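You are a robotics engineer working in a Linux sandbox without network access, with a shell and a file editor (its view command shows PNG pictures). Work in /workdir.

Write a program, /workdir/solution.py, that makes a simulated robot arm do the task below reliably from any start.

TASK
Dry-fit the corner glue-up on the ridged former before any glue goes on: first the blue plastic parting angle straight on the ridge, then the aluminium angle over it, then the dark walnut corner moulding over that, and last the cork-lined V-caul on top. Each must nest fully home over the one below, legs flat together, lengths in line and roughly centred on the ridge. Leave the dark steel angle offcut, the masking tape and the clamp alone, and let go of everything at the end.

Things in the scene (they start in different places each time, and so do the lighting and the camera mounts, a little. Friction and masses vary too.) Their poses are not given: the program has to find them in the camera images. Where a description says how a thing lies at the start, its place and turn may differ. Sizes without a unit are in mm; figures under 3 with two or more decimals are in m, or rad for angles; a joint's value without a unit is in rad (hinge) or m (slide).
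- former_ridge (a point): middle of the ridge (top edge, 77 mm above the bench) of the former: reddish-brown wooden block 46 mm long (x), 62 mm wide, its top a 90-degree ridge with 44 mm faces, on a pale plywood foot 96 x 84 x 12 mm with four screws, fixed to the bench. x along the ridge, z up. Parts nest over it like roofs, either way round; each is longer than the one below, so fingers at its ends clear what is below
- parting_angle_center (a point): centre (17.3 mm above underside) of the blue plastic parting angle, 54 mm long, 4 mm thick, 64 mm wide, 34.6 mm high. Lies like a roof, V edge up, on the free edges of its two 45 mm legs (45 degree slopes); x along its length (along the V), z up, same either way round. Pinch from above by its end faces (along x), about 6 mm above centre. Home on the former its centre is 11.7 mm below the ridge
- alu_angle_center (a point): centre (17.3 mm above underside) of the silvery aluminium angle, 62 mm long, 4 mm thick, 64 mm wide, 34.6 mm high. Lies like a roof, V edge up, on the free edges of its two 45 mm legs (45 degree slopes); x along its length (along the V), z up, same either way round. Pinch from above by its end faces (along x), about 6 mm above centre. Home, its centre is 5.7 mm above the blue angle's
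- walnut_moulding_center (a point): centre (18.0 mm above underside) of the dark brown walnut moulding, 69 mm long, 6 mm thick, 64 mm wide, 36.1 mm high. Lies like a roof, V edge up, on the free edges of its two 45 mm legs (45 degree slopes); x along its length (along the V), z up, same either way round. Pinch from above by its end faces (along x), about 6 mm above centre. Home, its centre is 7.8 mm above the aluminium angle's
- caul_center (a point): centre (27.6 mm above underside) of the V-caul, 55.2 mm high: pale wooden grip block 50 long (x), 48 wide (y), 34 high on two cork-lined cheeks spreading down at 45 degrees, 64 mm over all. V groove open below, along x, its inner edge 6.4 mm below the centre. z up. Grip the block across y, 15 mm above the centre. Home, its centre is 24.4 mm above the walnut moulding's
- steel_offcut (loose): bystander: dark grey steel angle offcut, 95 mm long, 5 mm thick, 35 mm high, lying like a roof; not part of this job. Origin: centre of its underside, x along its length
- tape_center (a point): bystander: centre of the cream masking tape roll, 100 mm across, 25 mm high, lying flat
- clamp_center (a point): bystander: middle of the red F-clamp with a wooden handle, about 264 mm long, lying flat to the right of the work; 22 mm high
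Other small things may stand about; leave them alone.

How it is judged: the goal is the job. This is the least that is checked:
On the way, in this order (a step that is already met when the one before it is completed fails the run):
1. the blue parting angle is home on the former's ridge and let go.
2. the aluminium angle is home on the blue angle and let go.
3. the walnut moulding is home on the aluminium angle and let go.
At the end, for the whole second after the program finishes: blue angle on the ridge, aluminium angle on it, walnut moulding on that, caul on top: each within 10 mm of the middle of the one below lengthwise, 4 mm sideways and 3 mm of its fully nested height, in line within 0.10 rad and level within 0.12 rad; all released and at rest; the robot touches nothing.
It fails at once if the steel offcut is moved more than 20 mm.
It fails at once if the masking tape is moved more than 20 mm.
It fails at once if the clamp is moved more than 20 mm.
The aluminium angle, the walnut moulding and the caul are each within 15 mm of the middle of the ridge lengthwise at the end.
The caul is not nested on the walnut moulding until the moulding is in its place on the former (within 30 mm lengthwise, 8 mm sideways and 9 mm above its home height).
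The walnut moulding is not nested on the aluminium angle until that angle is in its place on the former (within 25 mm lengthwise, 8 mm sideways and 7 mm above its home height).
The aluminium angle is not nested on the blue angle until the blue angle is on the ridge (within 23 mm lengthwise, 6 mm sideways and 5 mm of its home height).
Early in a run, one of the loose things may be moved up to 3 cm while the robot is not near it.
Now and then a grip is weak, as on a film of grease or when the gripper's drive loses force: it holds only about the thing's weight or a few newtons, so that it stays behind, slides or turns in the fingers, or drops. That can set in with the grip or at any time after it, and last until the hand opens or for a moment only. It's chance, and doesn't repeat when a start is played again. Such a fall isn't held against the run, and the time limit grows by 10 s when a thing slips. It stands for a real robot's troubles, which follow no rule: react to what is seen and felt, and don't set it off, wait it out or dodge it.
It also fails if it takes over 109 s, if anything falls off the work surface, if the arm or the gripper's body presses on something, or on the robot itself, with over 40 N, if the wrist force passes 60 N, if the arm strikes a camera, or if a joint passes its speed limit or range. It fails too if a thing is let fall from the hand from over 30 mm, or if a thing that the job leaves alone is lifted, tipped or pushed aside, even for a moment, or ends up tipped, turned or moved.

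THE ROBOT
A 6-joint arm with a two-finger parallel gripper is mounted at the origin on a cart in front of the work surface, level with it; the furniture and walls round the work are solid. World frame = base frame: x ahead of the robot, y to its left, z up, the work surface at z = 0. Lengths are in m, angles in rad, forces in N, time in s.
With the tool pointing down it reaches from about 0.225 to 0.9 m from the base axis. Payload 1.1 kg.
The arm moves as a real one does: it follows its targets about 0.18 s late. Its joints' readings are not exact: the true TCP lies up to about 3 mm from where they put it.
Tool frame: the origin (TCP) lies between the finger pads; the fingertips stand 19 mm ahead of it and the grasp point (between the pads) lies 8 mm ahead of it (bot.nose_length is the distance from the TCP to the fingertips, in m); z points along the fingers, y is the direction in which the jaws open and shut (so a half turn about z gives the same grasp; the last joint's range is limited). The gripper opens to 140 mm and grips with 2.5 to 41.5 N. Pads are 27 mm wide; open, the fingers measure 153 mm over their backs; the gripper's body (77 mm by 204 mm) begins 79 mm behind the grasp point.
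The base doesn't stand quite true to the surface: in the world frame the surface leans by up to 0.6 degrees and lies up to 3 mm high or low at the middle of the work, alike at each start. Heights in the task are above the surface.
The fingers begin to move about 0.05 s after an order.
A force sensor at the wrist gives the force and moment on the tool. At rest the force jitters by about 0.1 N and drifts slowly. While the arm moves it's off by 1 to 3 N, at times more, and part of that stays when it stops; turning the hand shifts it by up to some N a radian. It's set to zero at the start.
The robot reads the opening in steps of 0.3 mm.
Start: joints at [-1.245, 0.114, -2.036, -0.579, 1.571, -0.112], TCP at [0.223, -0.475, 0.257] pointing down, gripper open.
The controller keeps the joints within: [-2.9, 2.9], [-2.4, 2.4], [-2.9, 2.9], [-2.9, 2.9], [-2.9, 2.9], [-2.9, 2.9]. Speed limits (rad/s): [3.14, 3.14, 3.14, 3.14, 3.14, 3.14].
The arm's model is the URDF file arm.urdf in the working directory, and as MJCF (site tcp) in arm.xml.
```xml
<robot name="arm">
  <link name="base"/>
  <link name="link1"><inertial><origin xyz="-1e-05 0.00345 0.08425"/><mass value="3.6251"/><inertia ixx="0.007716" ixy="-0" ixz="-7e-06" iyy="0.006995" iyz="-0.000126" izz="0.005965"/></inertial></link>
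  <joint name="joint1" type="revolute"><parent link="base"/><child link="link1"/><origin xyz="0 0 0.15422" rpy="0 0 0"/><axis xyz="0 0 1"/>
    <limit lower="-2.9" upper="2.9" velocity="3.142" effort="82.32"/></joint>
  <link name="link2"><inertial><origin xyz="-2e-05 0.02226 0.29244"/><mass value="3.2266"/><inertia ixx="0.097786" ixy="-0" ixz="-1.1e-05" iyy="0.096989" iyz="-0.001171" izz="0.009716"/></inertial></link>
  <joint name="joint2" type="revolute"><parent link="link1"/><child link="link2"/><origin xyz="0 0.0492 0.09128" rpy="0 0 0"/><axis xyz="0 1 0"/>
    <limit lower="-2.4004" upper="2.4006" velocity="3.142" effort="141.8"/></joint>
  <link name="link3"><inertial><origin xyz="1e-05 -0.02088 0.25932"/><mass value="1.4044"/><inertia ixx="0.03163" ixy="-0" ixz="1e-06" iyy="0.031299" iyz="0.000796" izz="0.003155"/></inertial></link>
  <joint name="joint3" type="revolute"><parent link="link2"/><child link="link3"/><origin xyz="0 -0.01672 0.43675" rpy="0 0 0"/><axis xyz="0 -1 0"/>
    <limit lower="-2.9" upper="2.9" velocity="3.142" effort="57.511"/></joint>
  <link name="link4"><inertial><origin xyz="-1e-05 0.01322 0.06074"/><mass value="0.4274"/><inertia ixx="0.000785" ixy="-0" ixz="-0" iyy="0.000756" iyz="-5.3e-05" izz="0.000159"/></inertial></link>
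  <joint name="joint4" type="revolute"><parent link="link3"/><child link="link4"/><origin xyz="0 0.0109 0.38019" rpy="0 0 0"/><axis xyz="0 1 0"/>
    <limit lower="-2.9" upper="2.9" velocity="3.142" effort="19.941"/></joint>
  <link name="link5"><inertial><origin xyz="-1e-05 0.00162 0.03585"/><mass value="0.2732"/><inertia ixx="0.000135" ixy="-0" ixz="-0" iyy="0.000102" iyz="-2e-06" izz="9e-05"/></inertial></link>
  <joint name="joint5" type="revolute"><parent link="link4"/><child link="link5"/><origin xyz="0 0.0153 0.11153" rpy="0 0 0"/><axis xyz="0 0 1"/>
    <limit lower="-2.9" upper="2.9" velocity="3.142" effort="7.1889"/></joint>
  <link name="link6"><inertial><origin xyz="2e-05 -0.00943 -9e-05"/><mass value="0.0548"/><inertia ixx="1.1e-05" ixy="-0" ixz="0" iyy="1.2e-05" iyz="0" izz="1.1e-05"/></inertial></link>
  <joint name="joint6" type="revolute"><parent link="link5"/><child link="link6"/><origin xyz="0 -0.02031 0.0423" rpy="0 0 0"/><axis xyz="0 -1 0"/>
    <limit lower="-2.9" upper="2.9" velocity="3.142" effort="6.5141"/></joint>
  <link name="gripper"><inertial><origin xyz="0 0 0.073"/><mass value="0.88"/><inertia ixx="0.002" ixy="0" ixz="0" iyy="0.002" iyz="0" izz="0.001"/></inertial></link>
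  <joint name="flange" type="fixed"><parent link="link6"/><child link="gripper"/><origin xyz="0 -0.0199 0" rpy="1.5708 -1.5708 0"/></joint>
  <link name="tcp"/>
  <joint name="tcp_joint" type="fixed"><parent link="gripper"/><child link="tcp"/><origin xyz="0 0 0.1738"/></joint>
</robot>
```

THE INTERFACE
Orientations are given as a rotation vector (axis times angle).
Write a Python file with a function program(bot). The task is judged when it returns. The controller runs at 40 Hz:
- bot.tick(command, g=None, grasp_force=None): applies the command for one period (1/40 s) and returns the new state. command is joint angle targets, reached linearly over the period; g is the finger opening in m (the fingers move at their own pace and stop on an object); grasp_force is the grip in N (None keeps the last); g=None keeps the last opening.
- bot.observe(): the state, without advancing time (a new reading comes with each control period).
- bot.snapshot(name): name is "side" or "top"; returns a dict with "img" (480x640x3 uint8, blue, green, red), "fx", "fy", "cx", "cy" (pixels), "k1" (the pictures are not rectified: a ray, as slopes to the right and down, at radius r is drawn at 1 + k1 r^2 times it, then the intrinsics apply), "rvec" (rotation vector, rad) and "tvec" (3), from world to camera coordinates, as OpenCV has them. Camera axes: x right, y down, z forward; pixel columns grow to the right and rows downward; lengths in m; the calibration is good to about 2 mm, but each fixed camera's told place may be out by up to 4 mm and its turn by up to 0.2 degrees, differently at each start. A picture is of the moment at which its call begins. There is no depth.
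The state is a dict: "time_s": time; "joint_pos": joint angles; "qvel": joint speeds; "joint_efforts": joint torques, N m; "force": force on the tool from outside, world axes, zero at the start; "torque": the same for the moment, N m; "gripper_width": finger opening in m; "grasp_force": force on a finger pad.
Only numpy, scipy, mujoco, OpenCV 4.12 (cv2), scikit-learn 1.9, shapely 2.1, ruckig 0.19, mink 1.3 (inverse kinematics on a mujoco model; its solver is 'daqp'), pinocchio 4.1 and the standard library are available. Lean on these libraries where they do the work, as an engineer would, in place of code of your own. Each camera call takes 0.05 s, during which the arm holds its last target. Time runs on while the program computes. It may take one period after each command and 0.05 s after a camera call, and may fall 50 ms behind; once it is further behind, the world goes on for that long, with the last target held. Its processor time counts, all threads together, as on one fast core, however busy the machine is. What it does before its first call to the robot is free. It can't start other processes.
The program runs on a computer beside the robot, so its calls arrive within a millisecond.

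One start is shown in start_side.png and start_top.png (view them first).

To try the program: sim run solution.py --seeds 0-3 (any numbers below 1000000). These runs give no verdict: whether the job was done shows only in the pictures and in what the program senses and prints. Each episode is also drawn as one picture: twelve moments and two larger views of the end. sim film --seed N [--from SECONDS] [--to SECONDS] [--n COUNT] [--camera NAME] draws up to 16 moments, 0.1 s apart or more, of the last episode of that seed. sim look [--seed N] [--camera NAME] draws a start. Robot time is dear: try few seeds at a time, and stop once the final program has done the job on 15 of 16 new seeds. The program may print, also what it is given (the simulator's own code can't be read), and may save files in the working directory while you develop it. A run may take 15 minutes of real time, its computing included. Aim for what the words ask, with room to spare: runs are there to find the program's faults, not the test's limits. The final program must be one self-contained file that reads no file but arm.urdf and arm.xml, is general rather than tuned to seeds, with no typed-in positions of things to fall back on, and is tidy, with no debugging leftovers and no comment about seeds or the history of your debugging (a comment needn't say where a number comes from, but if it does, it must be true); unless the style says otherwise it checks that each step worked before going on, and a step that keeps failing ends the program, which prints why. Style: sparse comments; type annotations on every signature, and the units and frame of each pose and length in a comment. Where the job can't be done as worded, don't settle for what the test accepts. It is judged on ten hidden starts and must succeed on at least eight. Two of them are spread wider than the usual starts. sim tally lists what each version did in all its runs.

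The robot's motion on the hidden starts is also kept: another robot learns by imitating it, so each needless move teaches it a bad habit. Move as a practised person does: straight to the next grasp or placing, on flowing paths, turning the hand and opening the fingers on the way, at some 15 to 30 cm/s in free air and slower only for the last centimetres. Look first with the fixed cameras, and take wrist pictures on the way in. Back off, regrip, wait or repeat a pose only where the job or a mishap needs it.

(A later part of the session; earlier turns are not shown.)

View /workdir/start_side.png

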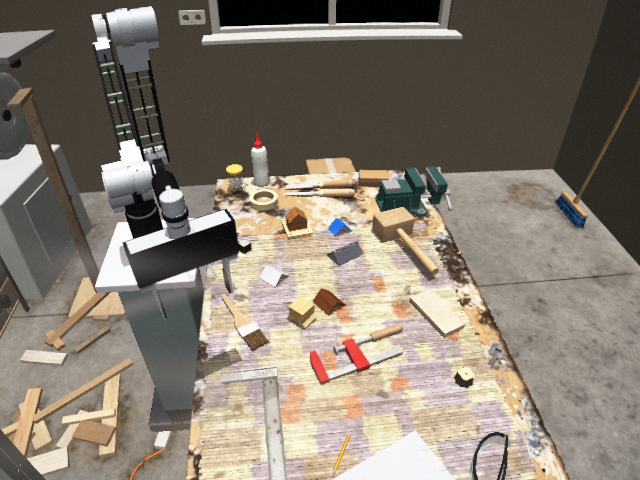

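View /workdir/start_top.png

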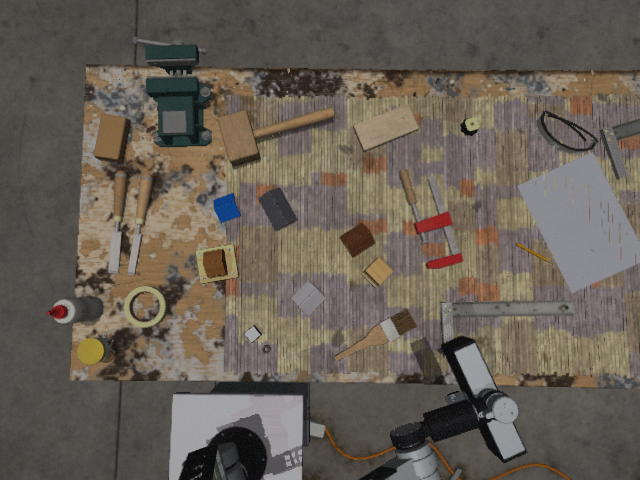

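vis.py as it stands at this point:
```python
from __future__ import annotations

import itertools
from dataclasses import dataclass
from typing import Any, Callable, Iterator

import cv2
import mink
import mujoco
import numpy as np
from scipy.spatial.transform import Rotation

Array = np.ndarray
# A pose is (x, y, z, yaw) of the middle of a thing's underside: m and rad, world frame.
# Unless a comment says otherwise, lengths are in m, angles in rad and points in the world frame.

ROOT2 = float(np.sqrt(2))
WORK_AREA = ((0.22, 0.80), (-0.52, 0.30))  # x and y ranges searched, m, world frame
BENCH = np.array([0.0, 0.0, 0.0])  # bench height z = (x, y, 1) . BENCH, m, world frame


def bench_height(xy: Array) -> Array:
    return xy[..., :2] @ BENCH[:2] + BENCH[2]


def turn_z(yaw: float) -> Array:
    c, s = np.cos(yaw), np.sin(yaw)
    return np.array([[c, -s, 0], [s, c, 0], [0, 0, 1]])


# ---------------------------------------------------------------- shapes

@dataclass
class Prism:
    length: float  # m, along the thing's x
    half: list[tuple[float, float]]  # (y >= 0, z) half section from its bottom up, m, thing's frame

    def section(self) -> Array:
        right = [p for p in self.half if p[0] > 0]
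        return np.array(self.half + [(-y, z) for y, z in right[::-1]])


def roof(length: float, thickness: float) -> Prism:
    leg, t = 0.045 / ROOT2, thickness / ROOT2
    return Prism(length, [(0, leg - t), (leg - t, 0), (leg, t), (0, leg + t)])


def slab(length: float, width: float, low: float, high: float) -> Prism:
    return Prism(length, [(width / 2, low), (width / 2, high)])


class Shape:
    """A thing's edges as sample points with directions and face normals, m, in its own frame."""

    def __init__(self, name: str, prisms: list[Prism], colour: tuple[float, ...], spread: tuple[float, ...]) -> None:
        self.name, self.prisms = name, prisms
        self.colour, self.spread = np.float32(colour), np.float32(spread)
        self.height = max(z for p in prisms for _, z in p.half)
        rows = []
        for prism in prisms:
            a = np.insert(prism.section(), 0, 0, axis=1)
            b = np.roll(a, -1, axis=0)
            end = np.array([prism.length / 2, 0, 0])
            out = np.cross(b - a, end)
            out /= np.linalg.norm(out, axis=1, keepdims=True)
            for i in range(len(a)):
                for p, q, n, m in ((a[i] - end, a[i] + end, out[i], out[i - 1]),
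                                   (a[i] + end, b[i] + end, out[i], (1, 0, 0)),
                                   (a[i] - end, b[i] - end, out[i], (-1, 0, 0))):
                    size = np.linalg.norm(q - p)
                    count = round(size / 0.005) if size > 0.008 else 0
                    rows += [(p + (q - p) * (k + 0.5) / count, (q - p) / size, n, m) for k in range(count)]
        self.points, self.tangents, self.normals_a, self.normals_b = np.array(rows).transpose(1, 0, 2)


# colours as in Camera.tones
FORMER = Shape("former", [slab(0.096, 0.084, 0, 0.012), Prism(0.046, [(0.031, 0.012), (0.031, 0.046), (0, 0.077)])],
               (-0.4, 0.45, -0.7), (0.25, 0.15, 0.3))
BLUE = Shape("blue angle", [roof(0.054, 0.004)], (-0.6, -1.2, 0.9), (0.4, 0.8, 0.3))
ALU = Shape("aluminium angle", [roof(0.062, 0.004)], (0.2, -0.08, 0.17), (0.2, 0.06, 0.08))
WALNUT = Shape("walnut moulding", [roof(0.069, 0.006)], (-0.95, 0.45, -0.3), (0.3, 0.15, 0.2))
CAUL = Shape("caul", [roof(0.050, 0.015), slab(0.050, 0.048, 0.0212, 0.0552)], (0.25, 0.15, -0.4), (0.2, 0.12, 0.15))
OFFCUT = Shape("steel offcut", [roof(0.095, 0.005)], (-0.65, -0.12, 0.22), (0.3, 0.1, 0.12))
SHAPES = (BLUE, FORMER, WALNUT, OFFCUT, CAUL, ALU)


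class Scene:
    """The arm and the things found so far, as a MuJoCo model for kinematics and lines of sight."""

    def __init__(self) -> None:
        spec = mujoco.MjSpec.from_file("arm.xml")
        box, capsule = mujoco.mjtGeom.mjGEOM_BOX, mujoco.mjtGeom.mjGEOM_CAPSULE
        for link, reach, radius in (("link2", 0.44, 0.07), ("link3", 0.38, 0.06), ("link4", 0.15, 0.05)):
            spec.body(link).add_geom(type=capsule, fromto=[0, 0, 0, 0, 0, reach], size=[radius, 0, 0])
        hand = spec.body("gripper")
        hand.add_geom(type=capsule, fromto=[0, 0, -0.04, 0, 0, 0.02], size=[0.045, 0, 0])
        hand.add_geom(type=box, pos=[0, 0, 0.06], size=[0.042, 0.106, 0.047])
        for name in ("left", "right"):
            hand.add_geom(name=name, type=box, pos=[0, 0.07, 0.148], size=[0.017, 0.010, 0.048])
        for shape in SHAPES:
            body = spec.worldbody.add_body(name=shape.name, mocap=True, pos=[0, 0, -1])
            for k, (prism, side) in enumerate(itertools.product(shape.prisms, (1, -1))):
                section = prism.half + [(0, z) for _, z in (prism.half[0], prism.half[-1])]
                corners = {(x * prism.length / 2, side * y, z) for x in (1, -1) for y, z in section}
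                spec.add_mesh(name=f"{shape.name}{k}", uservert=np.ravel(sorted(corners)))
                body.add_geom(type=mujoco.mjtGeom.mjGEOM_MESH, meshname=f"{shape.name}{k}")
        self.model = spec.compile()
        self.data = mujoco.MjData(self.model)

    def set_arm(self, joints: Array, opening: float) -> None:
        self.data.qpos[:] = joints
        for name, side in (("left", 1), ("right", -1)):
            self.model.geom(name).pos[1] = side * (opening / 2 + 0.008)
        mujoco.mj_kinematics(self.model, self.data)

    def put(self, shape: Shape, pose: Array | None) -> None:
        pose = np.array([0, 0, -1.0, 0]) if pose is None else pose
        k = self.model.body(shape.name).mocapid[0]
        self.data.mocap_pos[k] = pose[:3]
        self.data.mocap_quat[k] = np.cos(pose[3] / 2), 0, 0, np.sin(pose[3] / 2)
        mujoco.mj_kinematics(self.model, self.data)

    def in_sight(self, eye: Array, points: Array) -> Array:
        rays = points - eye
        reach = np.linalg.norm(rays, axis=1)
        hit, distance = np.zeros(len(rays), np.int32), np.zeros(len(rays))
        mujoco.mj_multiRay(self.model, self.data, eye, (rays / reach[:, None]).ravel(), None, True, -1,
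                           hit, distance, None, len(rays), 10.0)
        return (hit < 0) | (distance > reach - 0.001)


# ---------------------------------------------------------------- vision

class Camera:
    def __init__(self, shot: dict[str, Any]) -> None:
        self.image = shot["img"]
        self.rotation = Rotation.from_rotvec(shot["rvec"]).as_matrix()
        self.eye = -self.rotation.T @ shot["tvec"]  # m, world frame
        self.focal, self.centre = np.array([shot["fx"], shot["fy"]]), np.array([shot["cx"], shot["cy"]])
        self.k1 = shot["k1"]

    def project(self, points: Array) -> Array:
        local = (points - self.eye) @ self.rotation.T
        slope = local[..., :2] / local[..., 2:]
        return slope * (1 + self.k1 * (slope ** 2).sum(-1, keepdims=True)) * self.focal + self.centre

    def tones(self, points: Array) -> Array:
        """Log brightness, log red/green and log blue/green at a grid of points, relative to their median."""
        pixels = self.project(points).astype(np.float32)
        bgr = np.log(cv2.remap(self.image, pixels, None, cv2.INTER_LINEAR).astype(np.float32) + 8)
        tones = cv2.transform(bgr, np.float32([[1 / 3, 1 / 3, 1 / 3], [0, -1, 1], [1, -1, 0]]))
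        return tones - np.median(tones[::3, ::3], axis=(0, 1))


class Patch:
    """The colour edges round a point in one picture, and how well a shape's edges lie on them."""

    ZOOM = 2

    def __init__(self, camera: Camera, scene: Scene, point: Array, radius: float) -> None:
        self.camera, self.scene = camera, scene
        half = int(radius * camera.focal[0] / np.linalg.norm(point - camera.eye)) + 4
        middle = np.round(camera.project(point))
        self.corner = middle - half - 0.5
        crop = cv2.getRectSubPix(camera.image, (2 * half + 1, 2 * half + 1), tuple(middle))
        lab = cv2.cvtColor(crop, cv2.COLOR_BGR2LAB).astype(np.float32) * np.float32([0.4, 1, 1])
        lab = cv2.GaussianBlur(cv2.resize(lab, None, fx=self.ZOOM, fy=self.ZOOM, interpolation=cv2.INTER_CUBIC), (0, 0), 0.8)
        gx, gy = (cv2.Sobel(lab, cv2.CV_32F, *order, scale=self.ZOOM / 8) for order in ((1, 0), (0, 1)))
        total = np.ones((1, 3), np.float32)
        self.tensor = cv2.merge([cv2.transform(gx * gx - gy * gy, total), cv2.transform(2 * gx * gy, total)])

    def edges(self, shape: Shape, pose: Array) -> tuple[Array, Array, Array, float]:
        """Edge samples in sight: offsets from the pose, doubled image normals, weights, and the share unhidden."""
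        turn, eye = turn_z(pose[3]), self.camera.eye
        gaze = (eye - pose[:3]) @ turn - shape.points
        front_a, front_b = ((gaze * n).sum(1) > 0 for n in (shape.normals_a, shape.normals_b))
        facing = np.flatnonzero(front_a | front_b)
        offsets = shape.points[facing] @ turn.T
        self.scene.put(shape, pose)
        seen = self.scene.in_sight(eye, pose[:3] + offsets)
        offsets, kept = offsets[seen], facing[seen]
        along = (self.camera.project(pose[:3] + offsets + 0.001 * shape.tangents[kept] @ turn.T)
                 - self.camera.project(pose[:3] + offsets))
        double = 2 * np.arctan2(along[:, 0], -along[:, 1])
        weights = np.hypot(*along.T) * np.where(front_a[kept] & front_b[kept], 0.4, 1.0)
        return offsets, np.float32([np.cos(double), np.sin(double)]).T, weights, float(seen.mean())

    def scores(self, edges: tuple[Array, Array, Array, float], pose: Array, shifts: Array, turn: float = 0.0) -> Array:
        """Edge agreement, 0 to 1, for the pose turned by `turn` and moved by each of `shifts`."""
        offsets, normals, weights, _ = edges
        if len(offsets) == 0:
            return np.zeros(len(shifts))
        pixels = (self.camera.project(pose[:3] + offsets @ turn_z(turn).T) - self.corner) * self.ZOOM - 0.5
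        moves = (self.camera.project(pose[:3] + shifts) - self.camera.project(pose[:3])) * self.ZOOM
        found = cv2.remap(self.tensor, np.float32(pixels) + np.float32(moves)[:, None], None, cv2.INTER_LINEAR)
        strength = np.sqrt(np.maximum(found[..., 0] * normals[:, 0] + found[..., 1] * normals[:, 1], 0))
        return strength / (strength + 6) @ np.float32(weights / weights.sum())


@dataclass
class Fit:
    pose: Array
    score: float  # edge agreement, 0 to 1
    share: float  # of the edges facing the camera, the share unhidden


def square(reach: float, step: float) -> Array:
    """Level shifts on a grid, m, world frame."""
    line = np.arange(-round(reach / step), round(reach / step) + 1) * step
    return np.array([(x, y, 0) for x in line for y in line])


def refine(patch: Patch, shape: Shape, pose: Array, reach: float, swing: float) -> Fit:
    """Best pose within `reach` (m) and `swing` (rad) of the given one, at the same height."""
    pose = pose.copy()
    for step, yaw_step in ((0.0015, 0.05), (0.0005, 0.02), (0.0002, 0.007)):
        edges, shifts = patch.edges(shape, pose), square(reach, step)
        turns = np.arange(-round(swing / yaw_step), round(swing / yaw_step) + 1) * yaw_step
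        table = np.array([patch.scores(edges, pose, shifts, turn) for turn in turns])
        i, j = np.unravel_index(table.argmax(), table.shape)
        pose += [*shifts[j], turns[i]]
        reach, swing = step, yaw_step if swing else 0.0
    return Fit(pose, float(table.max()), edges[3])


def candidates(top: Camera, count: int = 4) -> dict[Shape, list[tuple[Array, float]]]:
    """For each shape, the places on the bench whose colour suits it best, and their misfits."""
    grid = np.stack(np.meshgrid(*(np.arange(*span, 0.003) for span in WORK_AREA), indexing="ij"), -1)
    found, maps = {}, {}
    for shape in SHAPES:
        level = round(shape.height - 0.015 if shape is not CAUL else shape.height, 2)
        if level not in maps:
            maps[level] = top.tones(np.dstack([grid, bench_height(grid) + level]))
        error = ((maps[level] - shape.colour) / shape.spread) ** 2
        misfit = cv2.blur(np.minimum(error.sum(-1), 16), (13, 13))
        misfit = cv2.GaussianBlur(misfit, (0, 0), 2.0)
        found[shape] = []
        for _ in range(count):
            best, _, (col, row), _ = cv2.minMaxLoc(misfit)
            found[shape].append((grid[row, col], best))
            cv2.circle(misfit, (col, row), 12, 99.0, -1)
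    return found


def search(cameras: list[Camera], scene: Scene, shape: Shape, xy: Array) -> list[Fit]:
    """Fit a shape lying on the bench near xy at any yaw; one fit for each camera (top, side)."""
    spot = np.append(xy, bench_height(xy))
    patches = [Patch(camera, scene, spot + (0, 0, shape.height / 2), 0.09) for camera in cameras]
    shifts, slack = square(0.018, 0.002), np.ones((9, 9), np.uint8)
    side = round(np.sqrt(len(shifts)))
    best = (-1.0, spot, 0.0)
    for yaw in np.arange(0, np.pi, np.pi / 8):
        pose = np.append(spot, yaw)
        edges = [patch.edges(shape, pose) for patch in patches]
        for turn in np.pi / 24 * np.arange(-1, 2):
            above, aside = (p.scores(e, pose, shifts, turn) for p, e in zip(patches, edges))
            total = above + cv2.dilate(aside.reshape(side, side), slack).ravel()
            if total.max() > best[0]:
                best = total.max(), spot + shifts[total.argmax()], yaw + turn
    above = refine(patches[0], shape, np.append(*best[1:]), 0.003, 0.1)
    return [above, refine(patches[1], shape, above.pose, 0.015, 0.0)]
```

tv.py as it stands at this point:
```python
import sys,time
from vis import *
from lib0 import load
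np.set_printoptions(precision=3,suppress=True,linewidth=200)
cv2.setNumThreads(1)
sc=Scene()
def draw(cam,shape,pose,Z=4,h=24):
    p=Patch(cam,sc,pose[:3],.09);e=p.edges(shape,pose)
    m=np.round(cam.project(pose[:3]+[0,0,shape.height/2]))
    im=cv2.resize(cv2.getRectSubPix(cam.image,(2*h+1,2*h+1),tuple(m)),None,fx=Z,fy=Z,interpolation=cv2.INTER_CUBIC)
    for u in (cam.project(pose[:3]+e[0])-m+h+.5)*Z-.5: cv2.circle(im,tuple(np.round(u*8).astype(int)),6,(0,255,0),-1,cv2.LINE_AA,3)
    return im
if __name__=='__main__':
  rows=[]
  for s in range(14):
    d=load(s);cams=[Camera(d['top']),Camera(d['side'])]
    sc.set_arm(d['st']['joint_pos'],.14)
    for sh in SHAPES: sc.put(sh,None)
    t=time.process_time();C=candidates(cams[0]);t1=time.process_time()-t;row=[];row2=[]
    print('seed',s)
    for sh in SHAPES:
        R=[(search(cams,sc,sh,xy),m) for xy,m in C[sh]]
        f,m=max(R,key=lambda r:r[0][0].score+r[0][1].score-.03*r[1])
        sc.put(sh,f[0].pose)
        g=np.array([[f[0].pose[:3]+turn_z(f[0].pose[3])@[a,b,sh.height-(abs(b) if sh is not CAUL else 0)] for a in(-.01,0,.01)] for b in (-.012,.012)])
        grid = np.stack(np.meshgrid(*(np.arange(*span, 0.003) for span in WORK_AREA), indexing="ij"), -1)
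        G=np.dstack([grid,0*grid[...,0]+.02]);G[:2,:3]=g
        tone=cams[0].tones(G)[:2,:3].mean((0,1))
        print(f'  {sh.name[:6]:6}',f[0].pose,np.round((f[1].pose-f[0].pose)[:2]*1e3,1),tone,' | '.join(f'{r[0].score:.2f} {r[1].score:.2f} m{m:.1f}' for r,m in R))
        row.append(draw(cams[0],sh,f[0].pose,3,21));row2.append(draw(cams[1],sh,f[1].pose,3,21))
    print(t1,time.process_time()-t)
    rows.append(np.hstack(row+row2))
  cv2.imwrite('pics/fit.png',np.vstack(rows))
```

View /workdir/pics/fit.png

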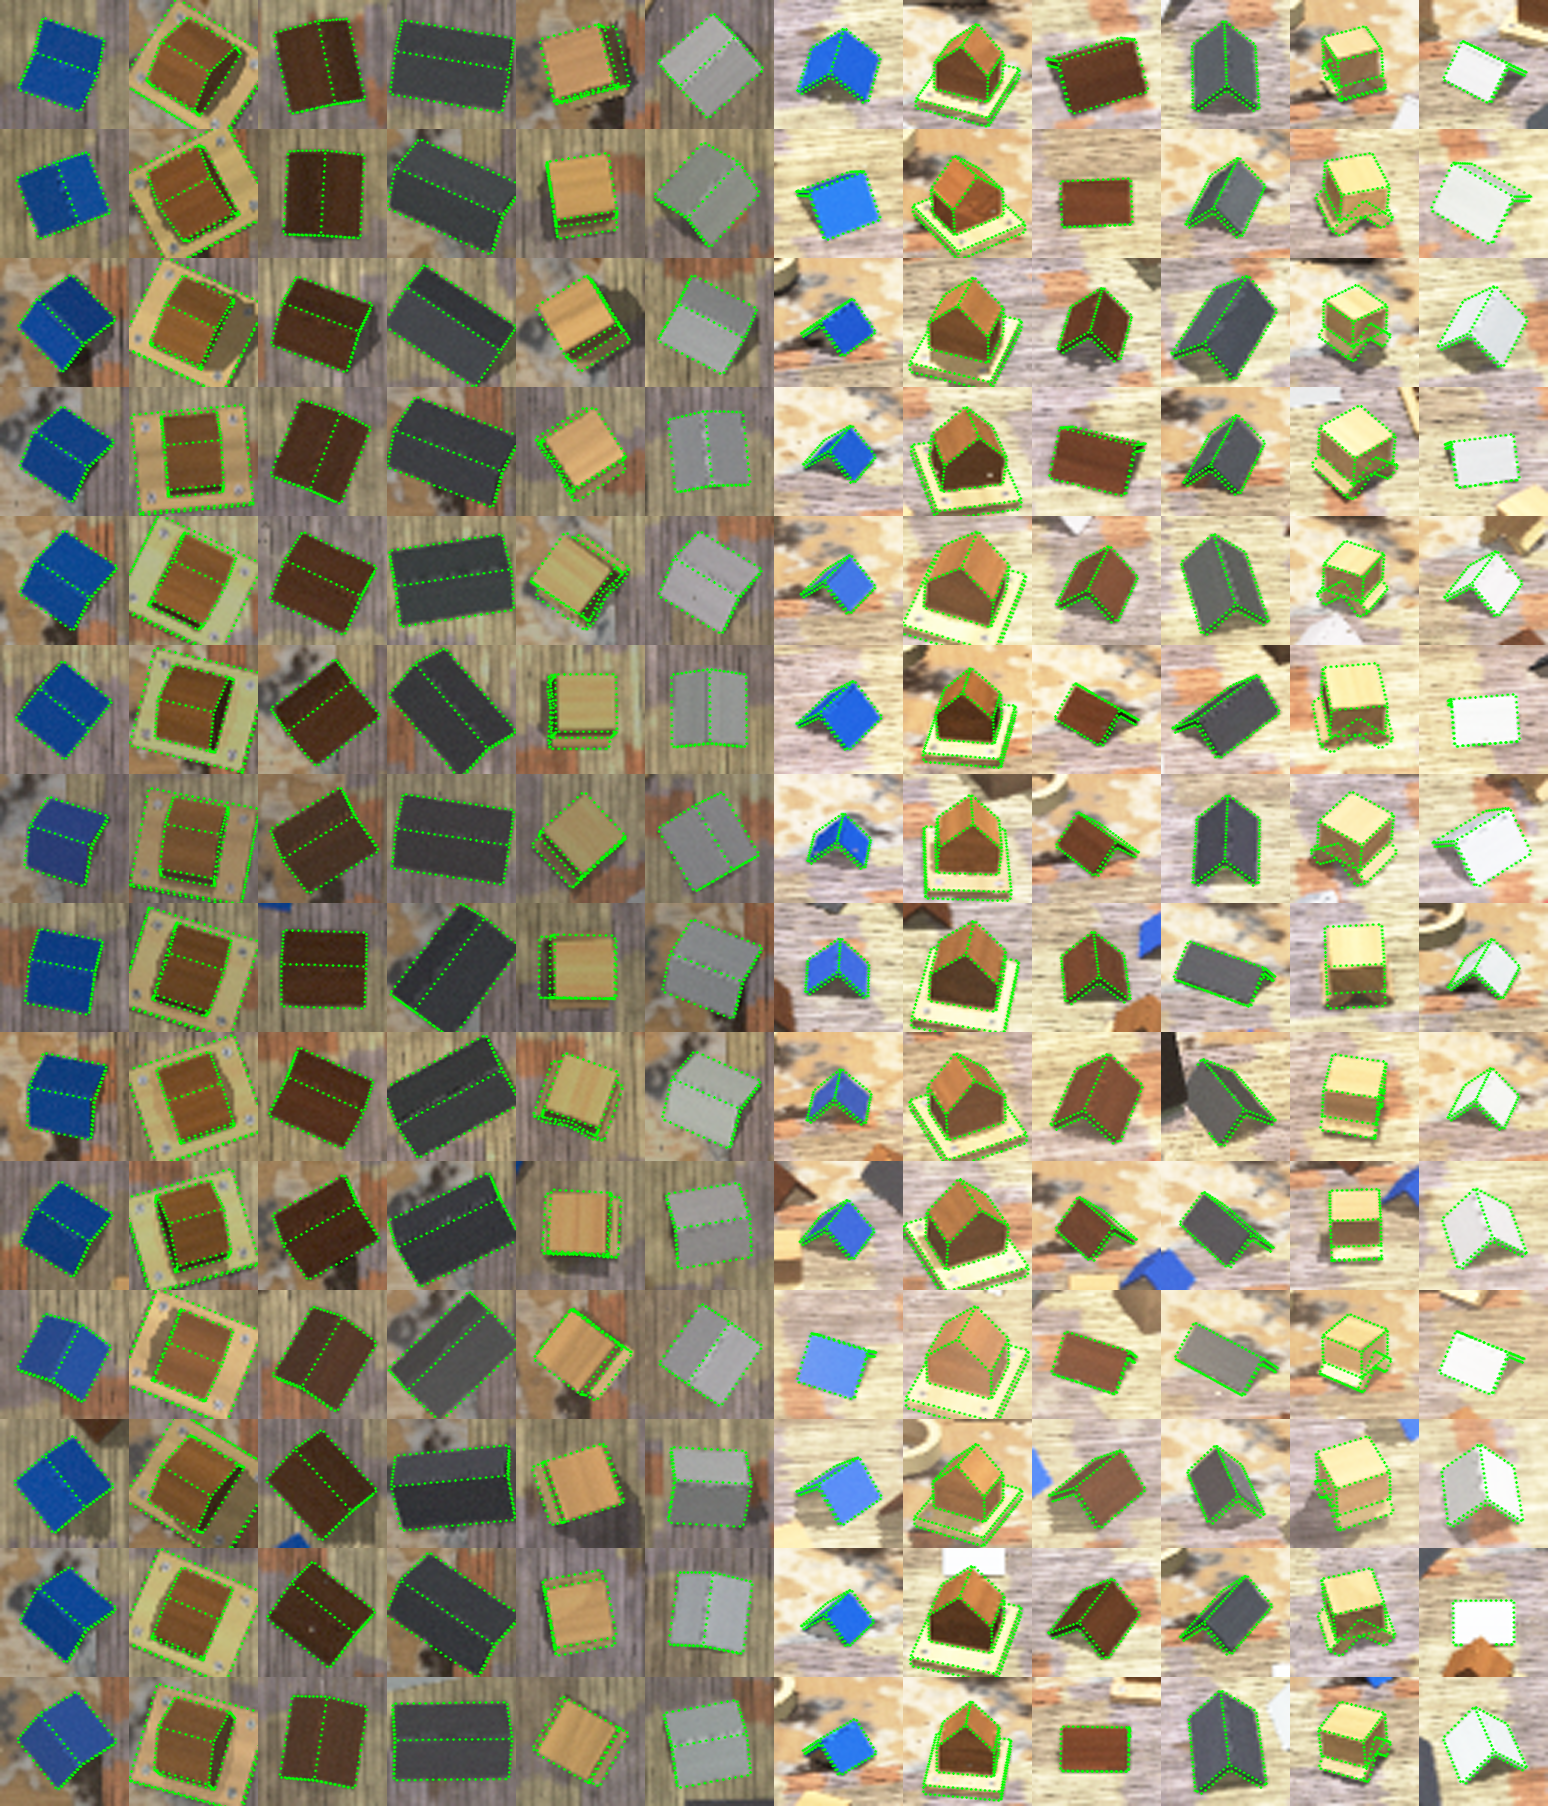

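```bash
cd /workdir; python - <<'E'
import re
s=open('vis.py').read()
s=s.replace('(-0.4, 0.45, -0.7), (0.25, 0.15, 0.3)','(-0.42, 0.29, -0.35), (0.2, 0.1, 0.15)').replace('(-0.6, -1.2, 0.9), (0.4, 0.8, 0.3)','(-0.6, -1.0, 0.85), (0.4, 0.8, 0.3)')
s=s.replace('(0.2, -0.08, 0.17), (0.2, 0.06, 0.08)','(0.22, -0.1, 0.19), (0.15, 0.05, 0.06)').replace('(-0.95, 0.45, -0.3), (0.3, 0.15, 0.2)','(-0.82, 0.3, -0.17), (0.25, 0.12, 0.15)').replace('(0.25, 0.15, -0.4), (0.2, 0.12, 0.15)','(0.18, 0.09, -0.22), (0.15, 0.12, 0.08)').replace('(-0.65, -0.12, 0.22), (0.3, 0.1, 0.12)','(-0.6, -0.11, 0.22), (0.25, 0.1, 0.12)')
open('vis.py','w').write(s)
E
cat > tv2.py <<'E'
from tv import *
rows=[];A=[];B=[]
for s in range(14):
    d=load(s);cams=[Camera(d['top']),Camera(d['side'])]
    sc.set_arm(d['st']['joint_pos'],.14)
    for sh in SHAPES: sc.put(sh,None)
    C=candidates(cams[0]);out=''
    for sh in SHAPES:
        R=[(search(cams,sc,sh,xy),m) for xy,m in C[sh]]
        f,m=max(R,key=lambda r:r[0][0].score+r[0][1].score-.03*r[1])
        # stereo height
        P=[g.pose[:3] for g in f];sl=[(c.eye-p)[:2]/(c.eye-p)[2] for c,p in zip(cams,P)]
        z=-(P[1]-P[0])[1]/(sl[1]-sl[0])[1];A.append([*P[0][:2],1]);B.append(z)
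        alt=[]
        for c,g in zip(cams,f):
            alt.append(refine(Patch(c,sc,g.pose[:3]+[0,0,.02],.09),sh,g.pose+[0,0,0,np.pi/2],.006,0.05))
        out+=f' {sh.name[:3]} m{m:.1f}/{R[1][1]:.1f} {f[0].score-alt[0].score:+.2f} {f[1].score-alt[1].score:+.2f}'
        sc.put(sh,f[0].pose)
        if sh is CAUL:
            raw=lambda c,p:cv2.resize(cv2.getRectSubPix(c.image,(39,39),tuple(np.round(c.project(p[:3]+[0,0,.0276])))),None,fx=5,fy=5,interpolation=cv2.INTER_CUBIC)
            rows.append(np.hstack([raw(cams[0],f[0].pose),draw(cams[0],sh,f[0].pose,5,19),raw(cams[1],f[1].pose),draw(cams[1],sh,f[1].pose,5,19)]))
    print(s,out)
A=np.array(A);B=np.array(B)
print(np.linalg.lstsq(A,B)[0]*1e3, B.mean()*1e3,A.mean(0),B.reshape(14,6).mean(1).std()*1e3)
r=(B-A@np.linalg.lstsq(A,B)[0]).reshape(14,6);r-=r.mean(1,keepdims=True);print(r.mean(0)*1e3,r.std(0)*1e3)
cv2.imwrite('pics/fit.png',np.hstack([np.vstack(rows[:7]),np.vstack(rows[7:])]))
E
python tv2.py
```

View /workdir/pics/fit.png

```text
0  blu m0.3/5.7 +0.32 +0.30 for m0.9/5.2 +0.23 +0.21 wal m0.4/4.0 +0.24 +0.24 ste m0.1/0.3 +0.44 +0.38 cau m1.8/2.9 +0.04 -0.06 alu m0.7/2.9 +0.06 +0.45
1  blu m0.4/5.4 +0.36 +0.44 for m0.8/6.6 +0.28 +0.21 wal m0.5/4.6 +0.22 +0.42 ste m0.5/0.6 +0.44 +0.31 cau m1.3/2.5 +0.18 +0.05 alu m0.9/1.9 +0.06 +0.29
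2  blu m0.5/5.4 +0.31 +0.42 for m1.1/6.1 +0.31 +0.23 wal m0.6/4.4 +0.29 +0.32 ste m0.4/1.6 +0.50 +0.42 cau m2.1/2.3 +0.18 +0.07 alu m0.6/1.5 +0.06 +0.29
3  blu m0.4/5.4 +0.31 +0.23 for m0.9/5.6 +0.31 +0.27 wal m0.3/3.9 +0.23 +0.37 ste m0.1/0.6 +0.47 +0.26 cau m1.2/2.7 +0.02 +0.04 alu m0.4/3.0 +0.05 +0.31
4  blu m0.6/5.9 +0.32 +0.32 for m1.2/5.9 +0.30 +0.30 wal m0.5/3.9 +0.29 +0.28 ste m0.3/1.9 +0.55 +0.51 cau m1.4/2.4 +0.02 +0.05 alu m0.9/1.5 +0.06 +0.26
5  blu m0.5/5.5 +0.34 +0.39 for m1.5/6.2 +0.28 +0.24 wal m0.7/4.2 +0.25 +0.34 ste m0.3/1.3 +0.52 +0.51 cau m1.2/2.3 +0.02 +0.01 alu m0.7/1.7 +0.09 +0.39
6  blu m1.1/5.7 +0.28 +0.20 for m1.4/4.9 +0.24 +0.24 wal m1.4/4.5 +0.28 +0.32 ste m0.6/1.8 +0.54 +0.49 cau m1.4/2.6 +0.11 +0.05 alu m0.5/2.5 +0.06 +0.33
7  blu m0.3/5.4 +0.32 +0.23 for m1.0/5.5 +0.29 +0.26 wal m0.7/4.0 +0.29 +0.18 ste m0.2/1.5 +0.47 +0.45 cau m1.0/2.5 +0.02 +0.01 alu m0.4/2.2 +0.05 +0.17
8  blu m0.5/5.6 +0.31 +0.19 for m1.0/6.0 +0.23 +0.25 wal m0.6/4.1 +0.28 +0.31 ste m0.3/0.6 +0.54 +0.45 cau m1.3/2.2 +0.09 +0.09 alu m1.1/3.1 +0.10 +0.15
9  blu m0.4/5.3 +0.29 +0.31 for m1.3/6.0 +0.30 +0.30 wal m0.9/4.2 +0.29 +0.37 ste m0.3/1.8 +0.48 +0.38 cau m0.9/2.4 +0.07 +0.19 alu m0.7/1.7 +0.04 +0.19
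10  blu m0.8/5.6 +0.38 +0.49 for m1.8/5.7 +0.25 +0.27 wal m1.3/5.5 +0.27 +0.40 ste m0.9/1.5 +0.41 +0.33 cau m1.4/2.9 +0.10 +0.08 alu m0.4/1.7 +0.04 +0.41
11  blu m0.5/5.5 +0.35 +0.46 for m1.1/5.5 +0.30 +0.26 wal m0.5/4.6 +0.24 +0.44 ste m0.4/0.6 +0.39 +0.31 cau m1.0/2.6 +0.20 +0.15 alu m1.6/1.7 +0.11 +0.24
12  blu m0.5/5.2 +0.34 +0.29 for m1.0/6.2 +0.31 +0.28 wal m0.7/4.3 +0.28 +0.34 ste m0.2/0.9 +0.50 +0.36 cau m1.0/2.5 +0.13 +0.02 alu m0.6/1.4 +0.04 +0.31
13  blu m1.2/6.0 +0.33 +0.47 for m0.9/4.0 +0.29 +0.28 wal m1.1/3.9 +0.24 +0.39 ste m0.4/0.9 +0.46 +0.48 cau m1.3/2.8 +0.12 +0.03 alu m0.4/2.0 +0.03 +0.23
[ 0.11  -7.96  -1.502] -0.4262765188817917 [ 0.541 -0.128  1.   ] 3.704981484434156
[ 0.414  0.216  0.218 -0.626 -0.751  0.528] [0.932 0.908 1.189 0.916 1.794 1.021]
```

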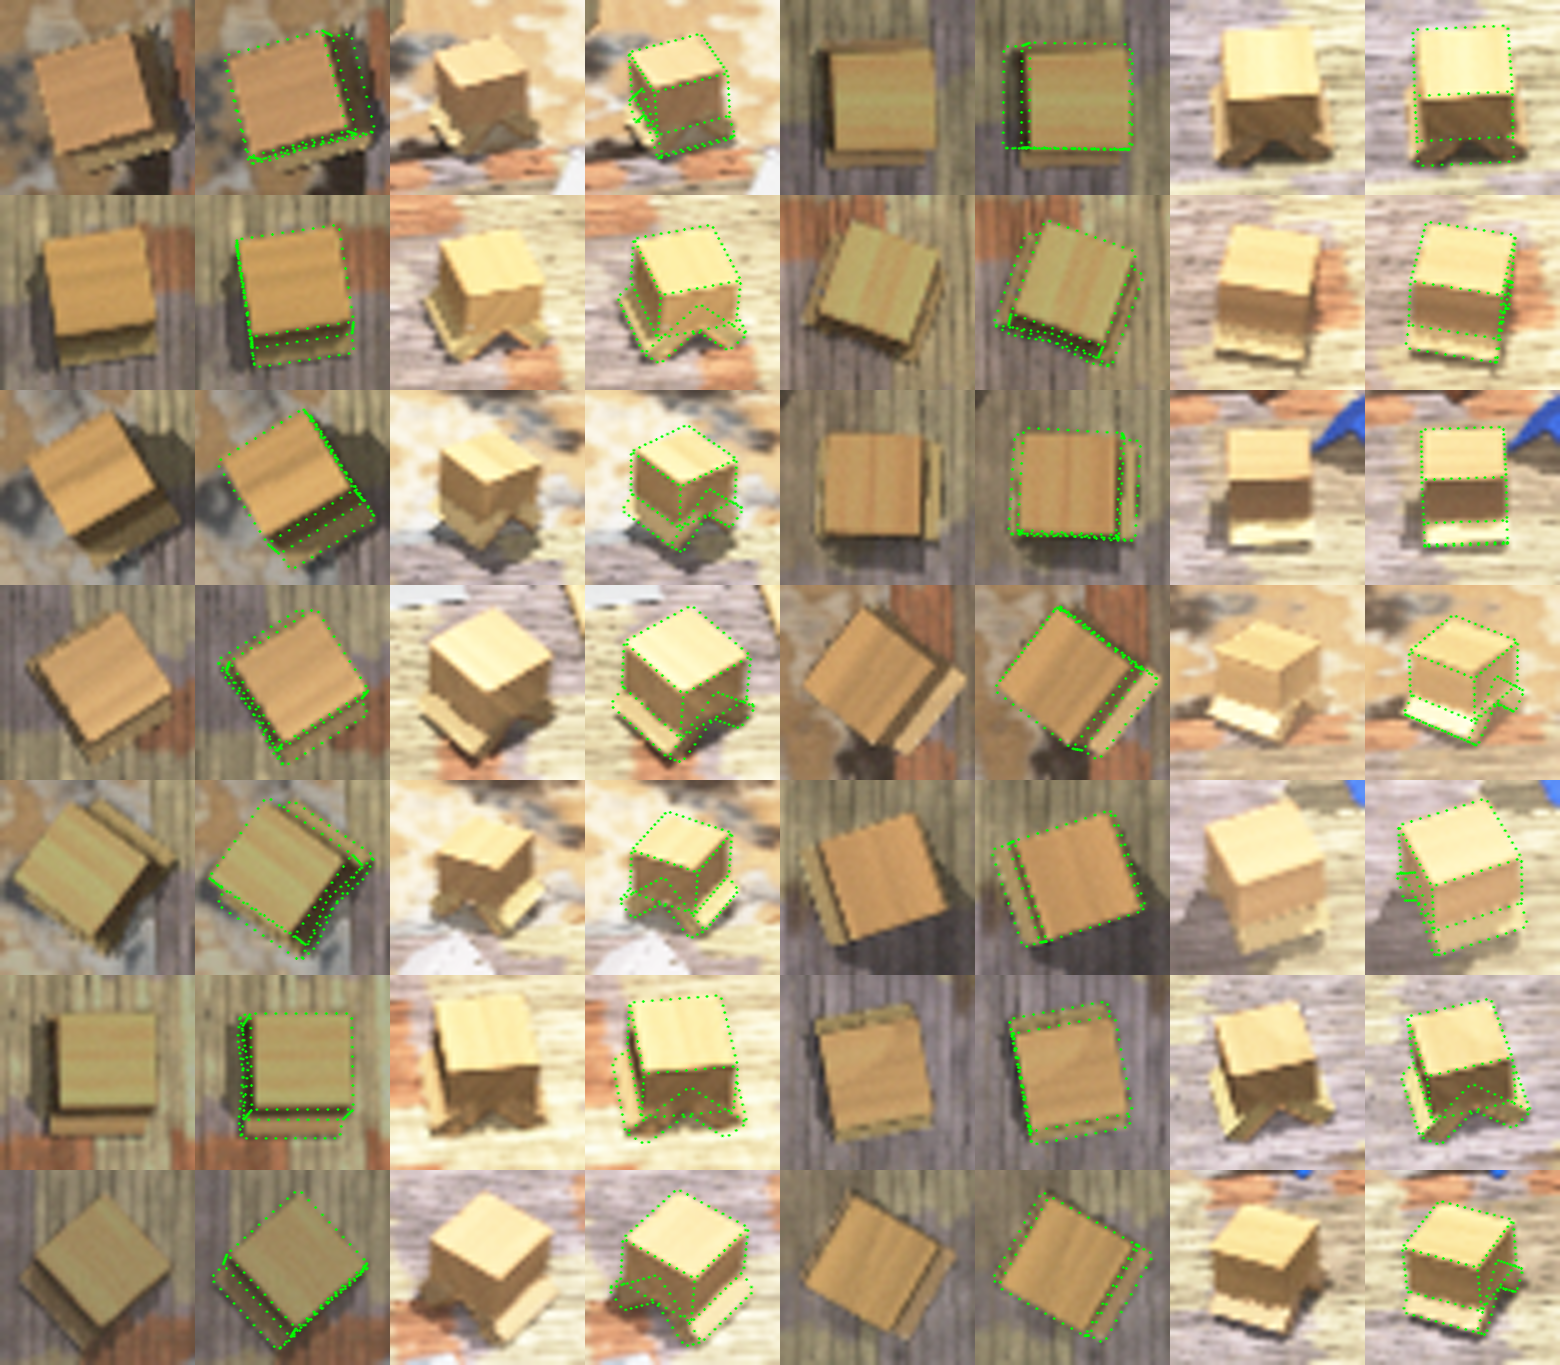

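```bash
cd /workdir; python - <<'E'
s=open('vis.py').read()
s=s.replace('[roof(0.050, 0.015), slab(0.050, 0.048, 0.0212, 0.0552)]','[Prism(0.050, [(0, 0.0212), (0.0212, 0), (0.0318, 0.0106), (0.024, 0.0184), (0.024, 0.0552)])]')
a=s.index('            for k, (prism, side)');b=s.index('        self.model = spec.compile')
s=s[:a]+'''            for k, prism in enumerate(shape.prisms):
                corners, faces = prism.mesh()
                spec.add_mesh(name=f"{shape.name}{k}", uservert=corners.ravel(), userface=faces.ravel())
                body.add_geom(type=mujoco.mjtGeom.mjGEOM_MESH, meshname=f"{shape.name}{k}")
'''+s[b:]
s=s.replace('''right[::-1]])
''','''right[::-1]])

    def mesh(self) -> tuple[Array, Array]:
        section = self.section()
        n, index = len(section), {tuple(p): i for i, p in enumerate(section)}
        cap = shapely.orient_polygons(shapely.constrained_delaunay_triangles(shapely.Polygon(section)))
        front = np.array([[index[p] for p in triangle.exterior.coords[:3]] for triangle in cap.geoms])
        walls = [f for i in range(n) for j in [(i + 1) % n] for f in ((i, i + n, j + n), (i, j + n, j))]
        corners = np.vstack([np.insert(section, 0, x * self.length / 2, axis=1) for x in (1, -1)])
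        return corners, np.vstack([front, front[:, ::-1] + n, walls])
''').replace('import numpy as np\n','import numpy as np\nimport shapely\n')
s=s.replace('BENCH = np.array([0.0, 0.0, 0.0])','BENCH = np.array([0.0, -0.008, -0.0015])')
open('vis.py','w').write(s)
E
python tv2.py | sed 's/blu.*cau/cau/'
```

View /workdir/pics/fit.png

```text
0  cau m1.7/2.9 -0.03 +0.06 alu m0.7/2.8 +0.06 +0.45
1  cau m1.3/2.5 +0.20 +0.09 alu m0.9/2.1 +0.06 +0.30
2  cau m2.1/2.3 +0.20 +0.11 alu m0.6/1.5 +0.06 +0.29
3  cau m1.2/2.7 +0.05 +0.07 alu m0.4/2.9 +0.05 +0.32
4  cau m1.4/2.5 +0.01 +0.08 alu m0.9/1.5 +0.05 +0.26
5  cau m1.2/2.3 +0.03 +0.07 alu m0.7/1.7 +0.09 +0.39
6  cau m1.4/2.6 +0.16 +0.09 alu m0.5/2.3 +0.06 +0.33
7  cau m1.0/2.5 +0.01 -0.00 alu m0.4/2.1 +0.05 +0.17
8  cau m1.3/2.1 +0.12 +0.11 alu m1.1/3.0 +0.10 +0.15
9  cau m0.9/2.4 +0.08 +0.19 alu m0.7/1.6 +0.04 +0.19
10  cau m1.4/2.9 +0.14 +0.08 alu m0.4/1.7 +0.04 +0.41
11  cau m1.0/2.6 +0.24 +0.15 alu m1.6/1.7 +0.11 +0.24
12  cau m1.0/2.5 +0.11 +0.09 alu m0.6/1.5 +0.04 +0.29
13  cau m1.3/2.8 +0.20 +0.07 alu m0.5/1.9 +0.03 +0.23
[-0.517  0.131  0.364] 0.06757014478959555 [ 0.541 -0.127  1.   ] 3.7258235329624347
[ 0.332  0.185  0.343 -0.759 -0.624  0.523] [1.004 0.876 1.165 0.8   1.172 1.045]
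```

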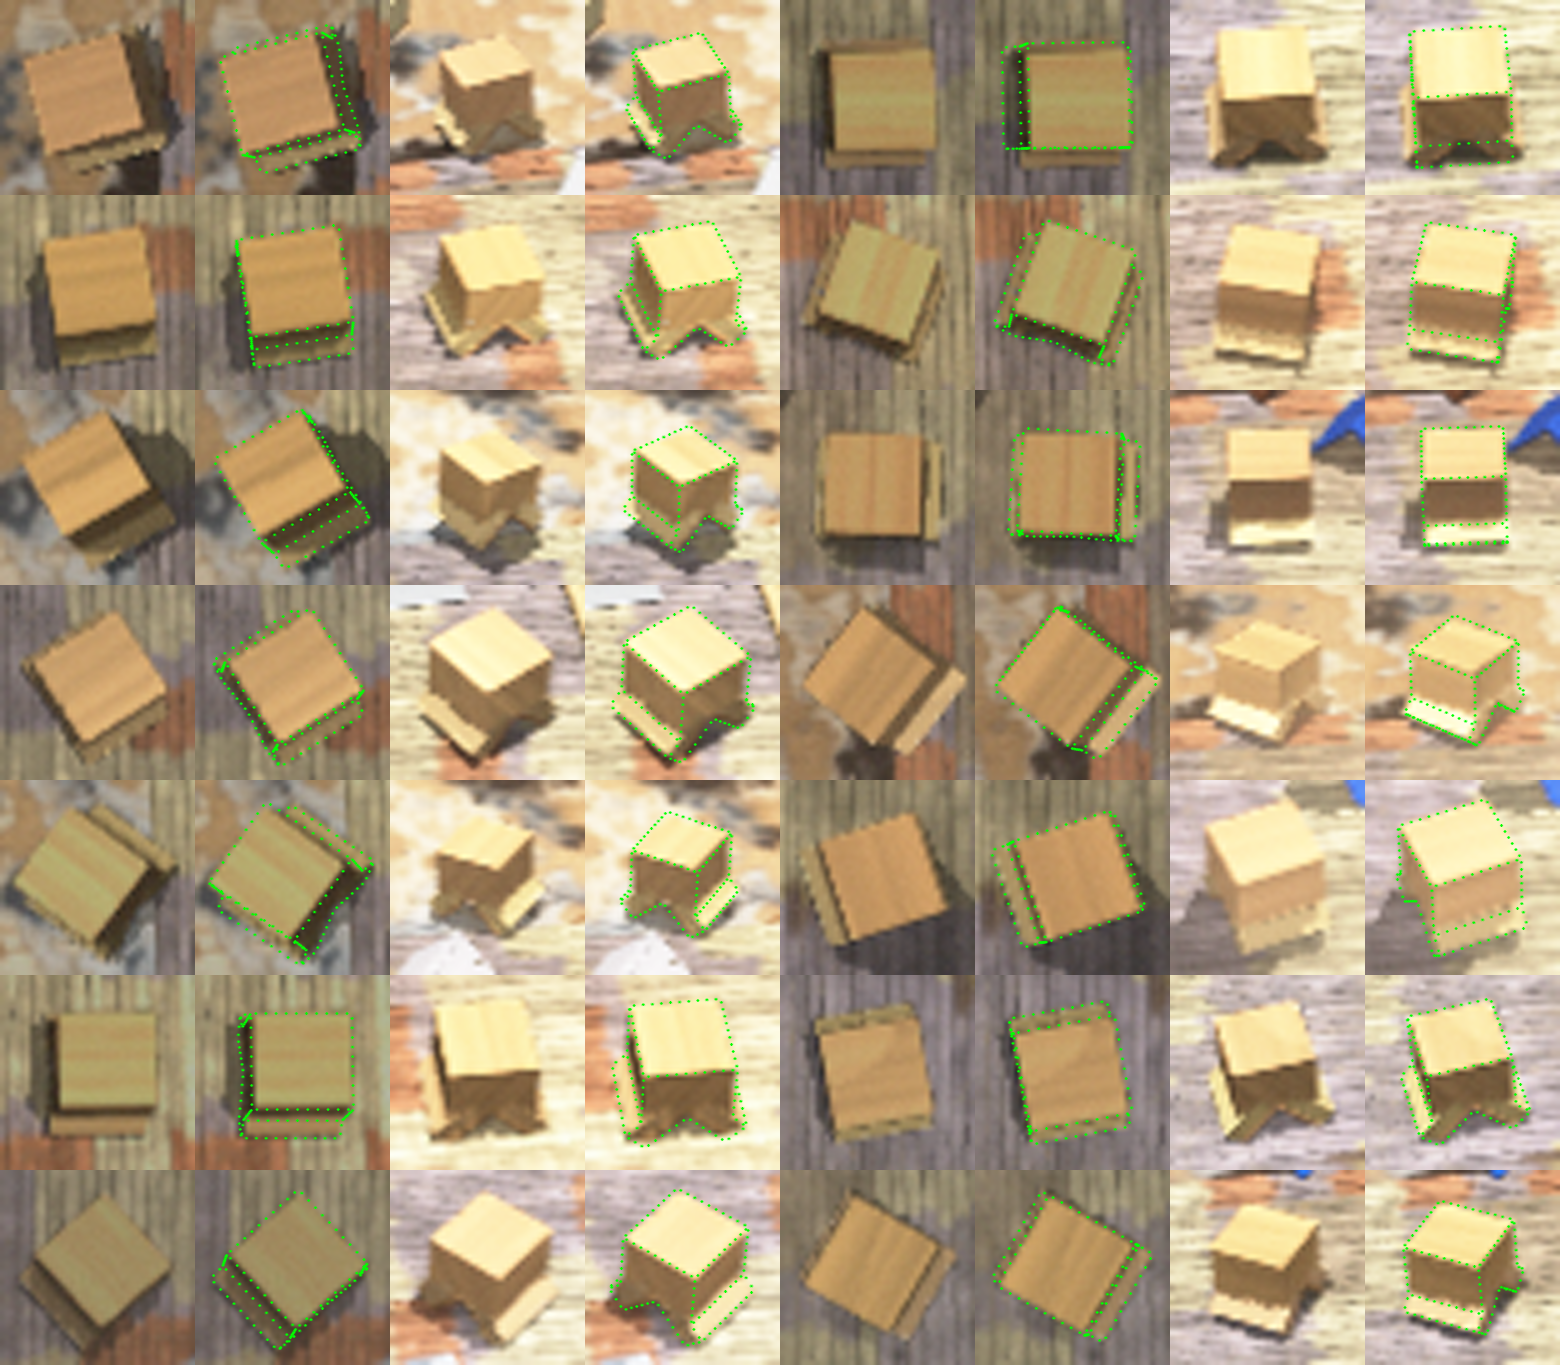

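```bash
cd /workdir; cat > tv3.py <<'E'
from tv import *
import vis
from scipy.optimize import minimize
L=[]
for s in range(14):
    d=load(s);cams=[Camera(d['top']),Camera(d['side'])]
    for sh in SHAPES: sc.put(sh,None)
    f=search(cams,sc,CAUL,candidates(cams[0])[CAUL][0][0])
    P=[Patch(c,sc,g.pose[:3]+[0,0,.02],.09) for c,g in zip(cams,f)]
    if s==7: f=[refine(p,CAUL,g.pose+[0,0,0,np.pi/2],.006,.05) for p,g in zip(P,f)]
    L.append((P,f))
    # grain
    g=np.stack(np.meshgrid(*[np.linspace(-.017,.017,18)]*2,[CAUL.height],indexing='ij'),-1)[:,:,0]
    im=cv2.remap(cams[0].image,np.float32(cams[0].project(f[0].pose[:3]+g@turn_z(f[0].pose[3]).T)),None,1).astype(float)
    print(s,'grain %.2f'%np.log(im.mean(0).var(0).sum()/im.mean(1).var(0).sum()),'%.2f'%np.log(np.diff(im.mean(0),axis=0).var(0).sum()/np.diff(im.mean(1),axis=0).var(0).sum()))
def sco(v):
    v=v/1000;sh=Shape('caul',[Prism(0.05,[(0,v[0]),(v[1],0),(v[2],v[3]),(.024,v[4]),(.024,.0552)])],(0,0,0),(1,1,1))
    t=0
    for P,f in L:
        for p,g in zip(P,f):
            e=p.edges(CAUL,g.pose) ; sc.put(CAUL,None); put=sc.put; 
            t+=p.scores(p.edges(sh,g.pose),g.pose,square(.001,.001)).max()
    return t/28
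v=np.array([21.2,21.2,31.8,10.6,18.4]);print(sco(v))
for k in range(5):
    print(k,[round(float(sco(v+np.eye(5)[k]*dd)),3) for dd in(-4,-2,0,2,4)])
E
python tv3.py
```

```text
0 grain 2.84 3.04
1 grain 4.40 4.23
2 grain 5.69 4.74
3 grain 5.01 3.84
4 grain 3.47 4.34
5 grain 4.36 3.57
6 grain 3.12 2.34
7 grain 4.45 3.46
8 grain 4.17 3.66
9 grain 4.48 3.94
10 grain 5.78 4.44
11 grain 3.26 2.71
12 grain 1.20 3.18
13 grain 4.85 3.57
0.60965025
0 [0.607, 0.609, 0.61, 0.61, 0.608]
1 [0.603, 0.606, 0.61, 0.608, 0.605]
2 [0.62, 0.616, 0.61, 0.566, 0.522]
3 [0.605, 0.609, 0.61, 0.603, 0.591]
4 [0.609, 0.609, 0.61, 0.608, 0.608]
```

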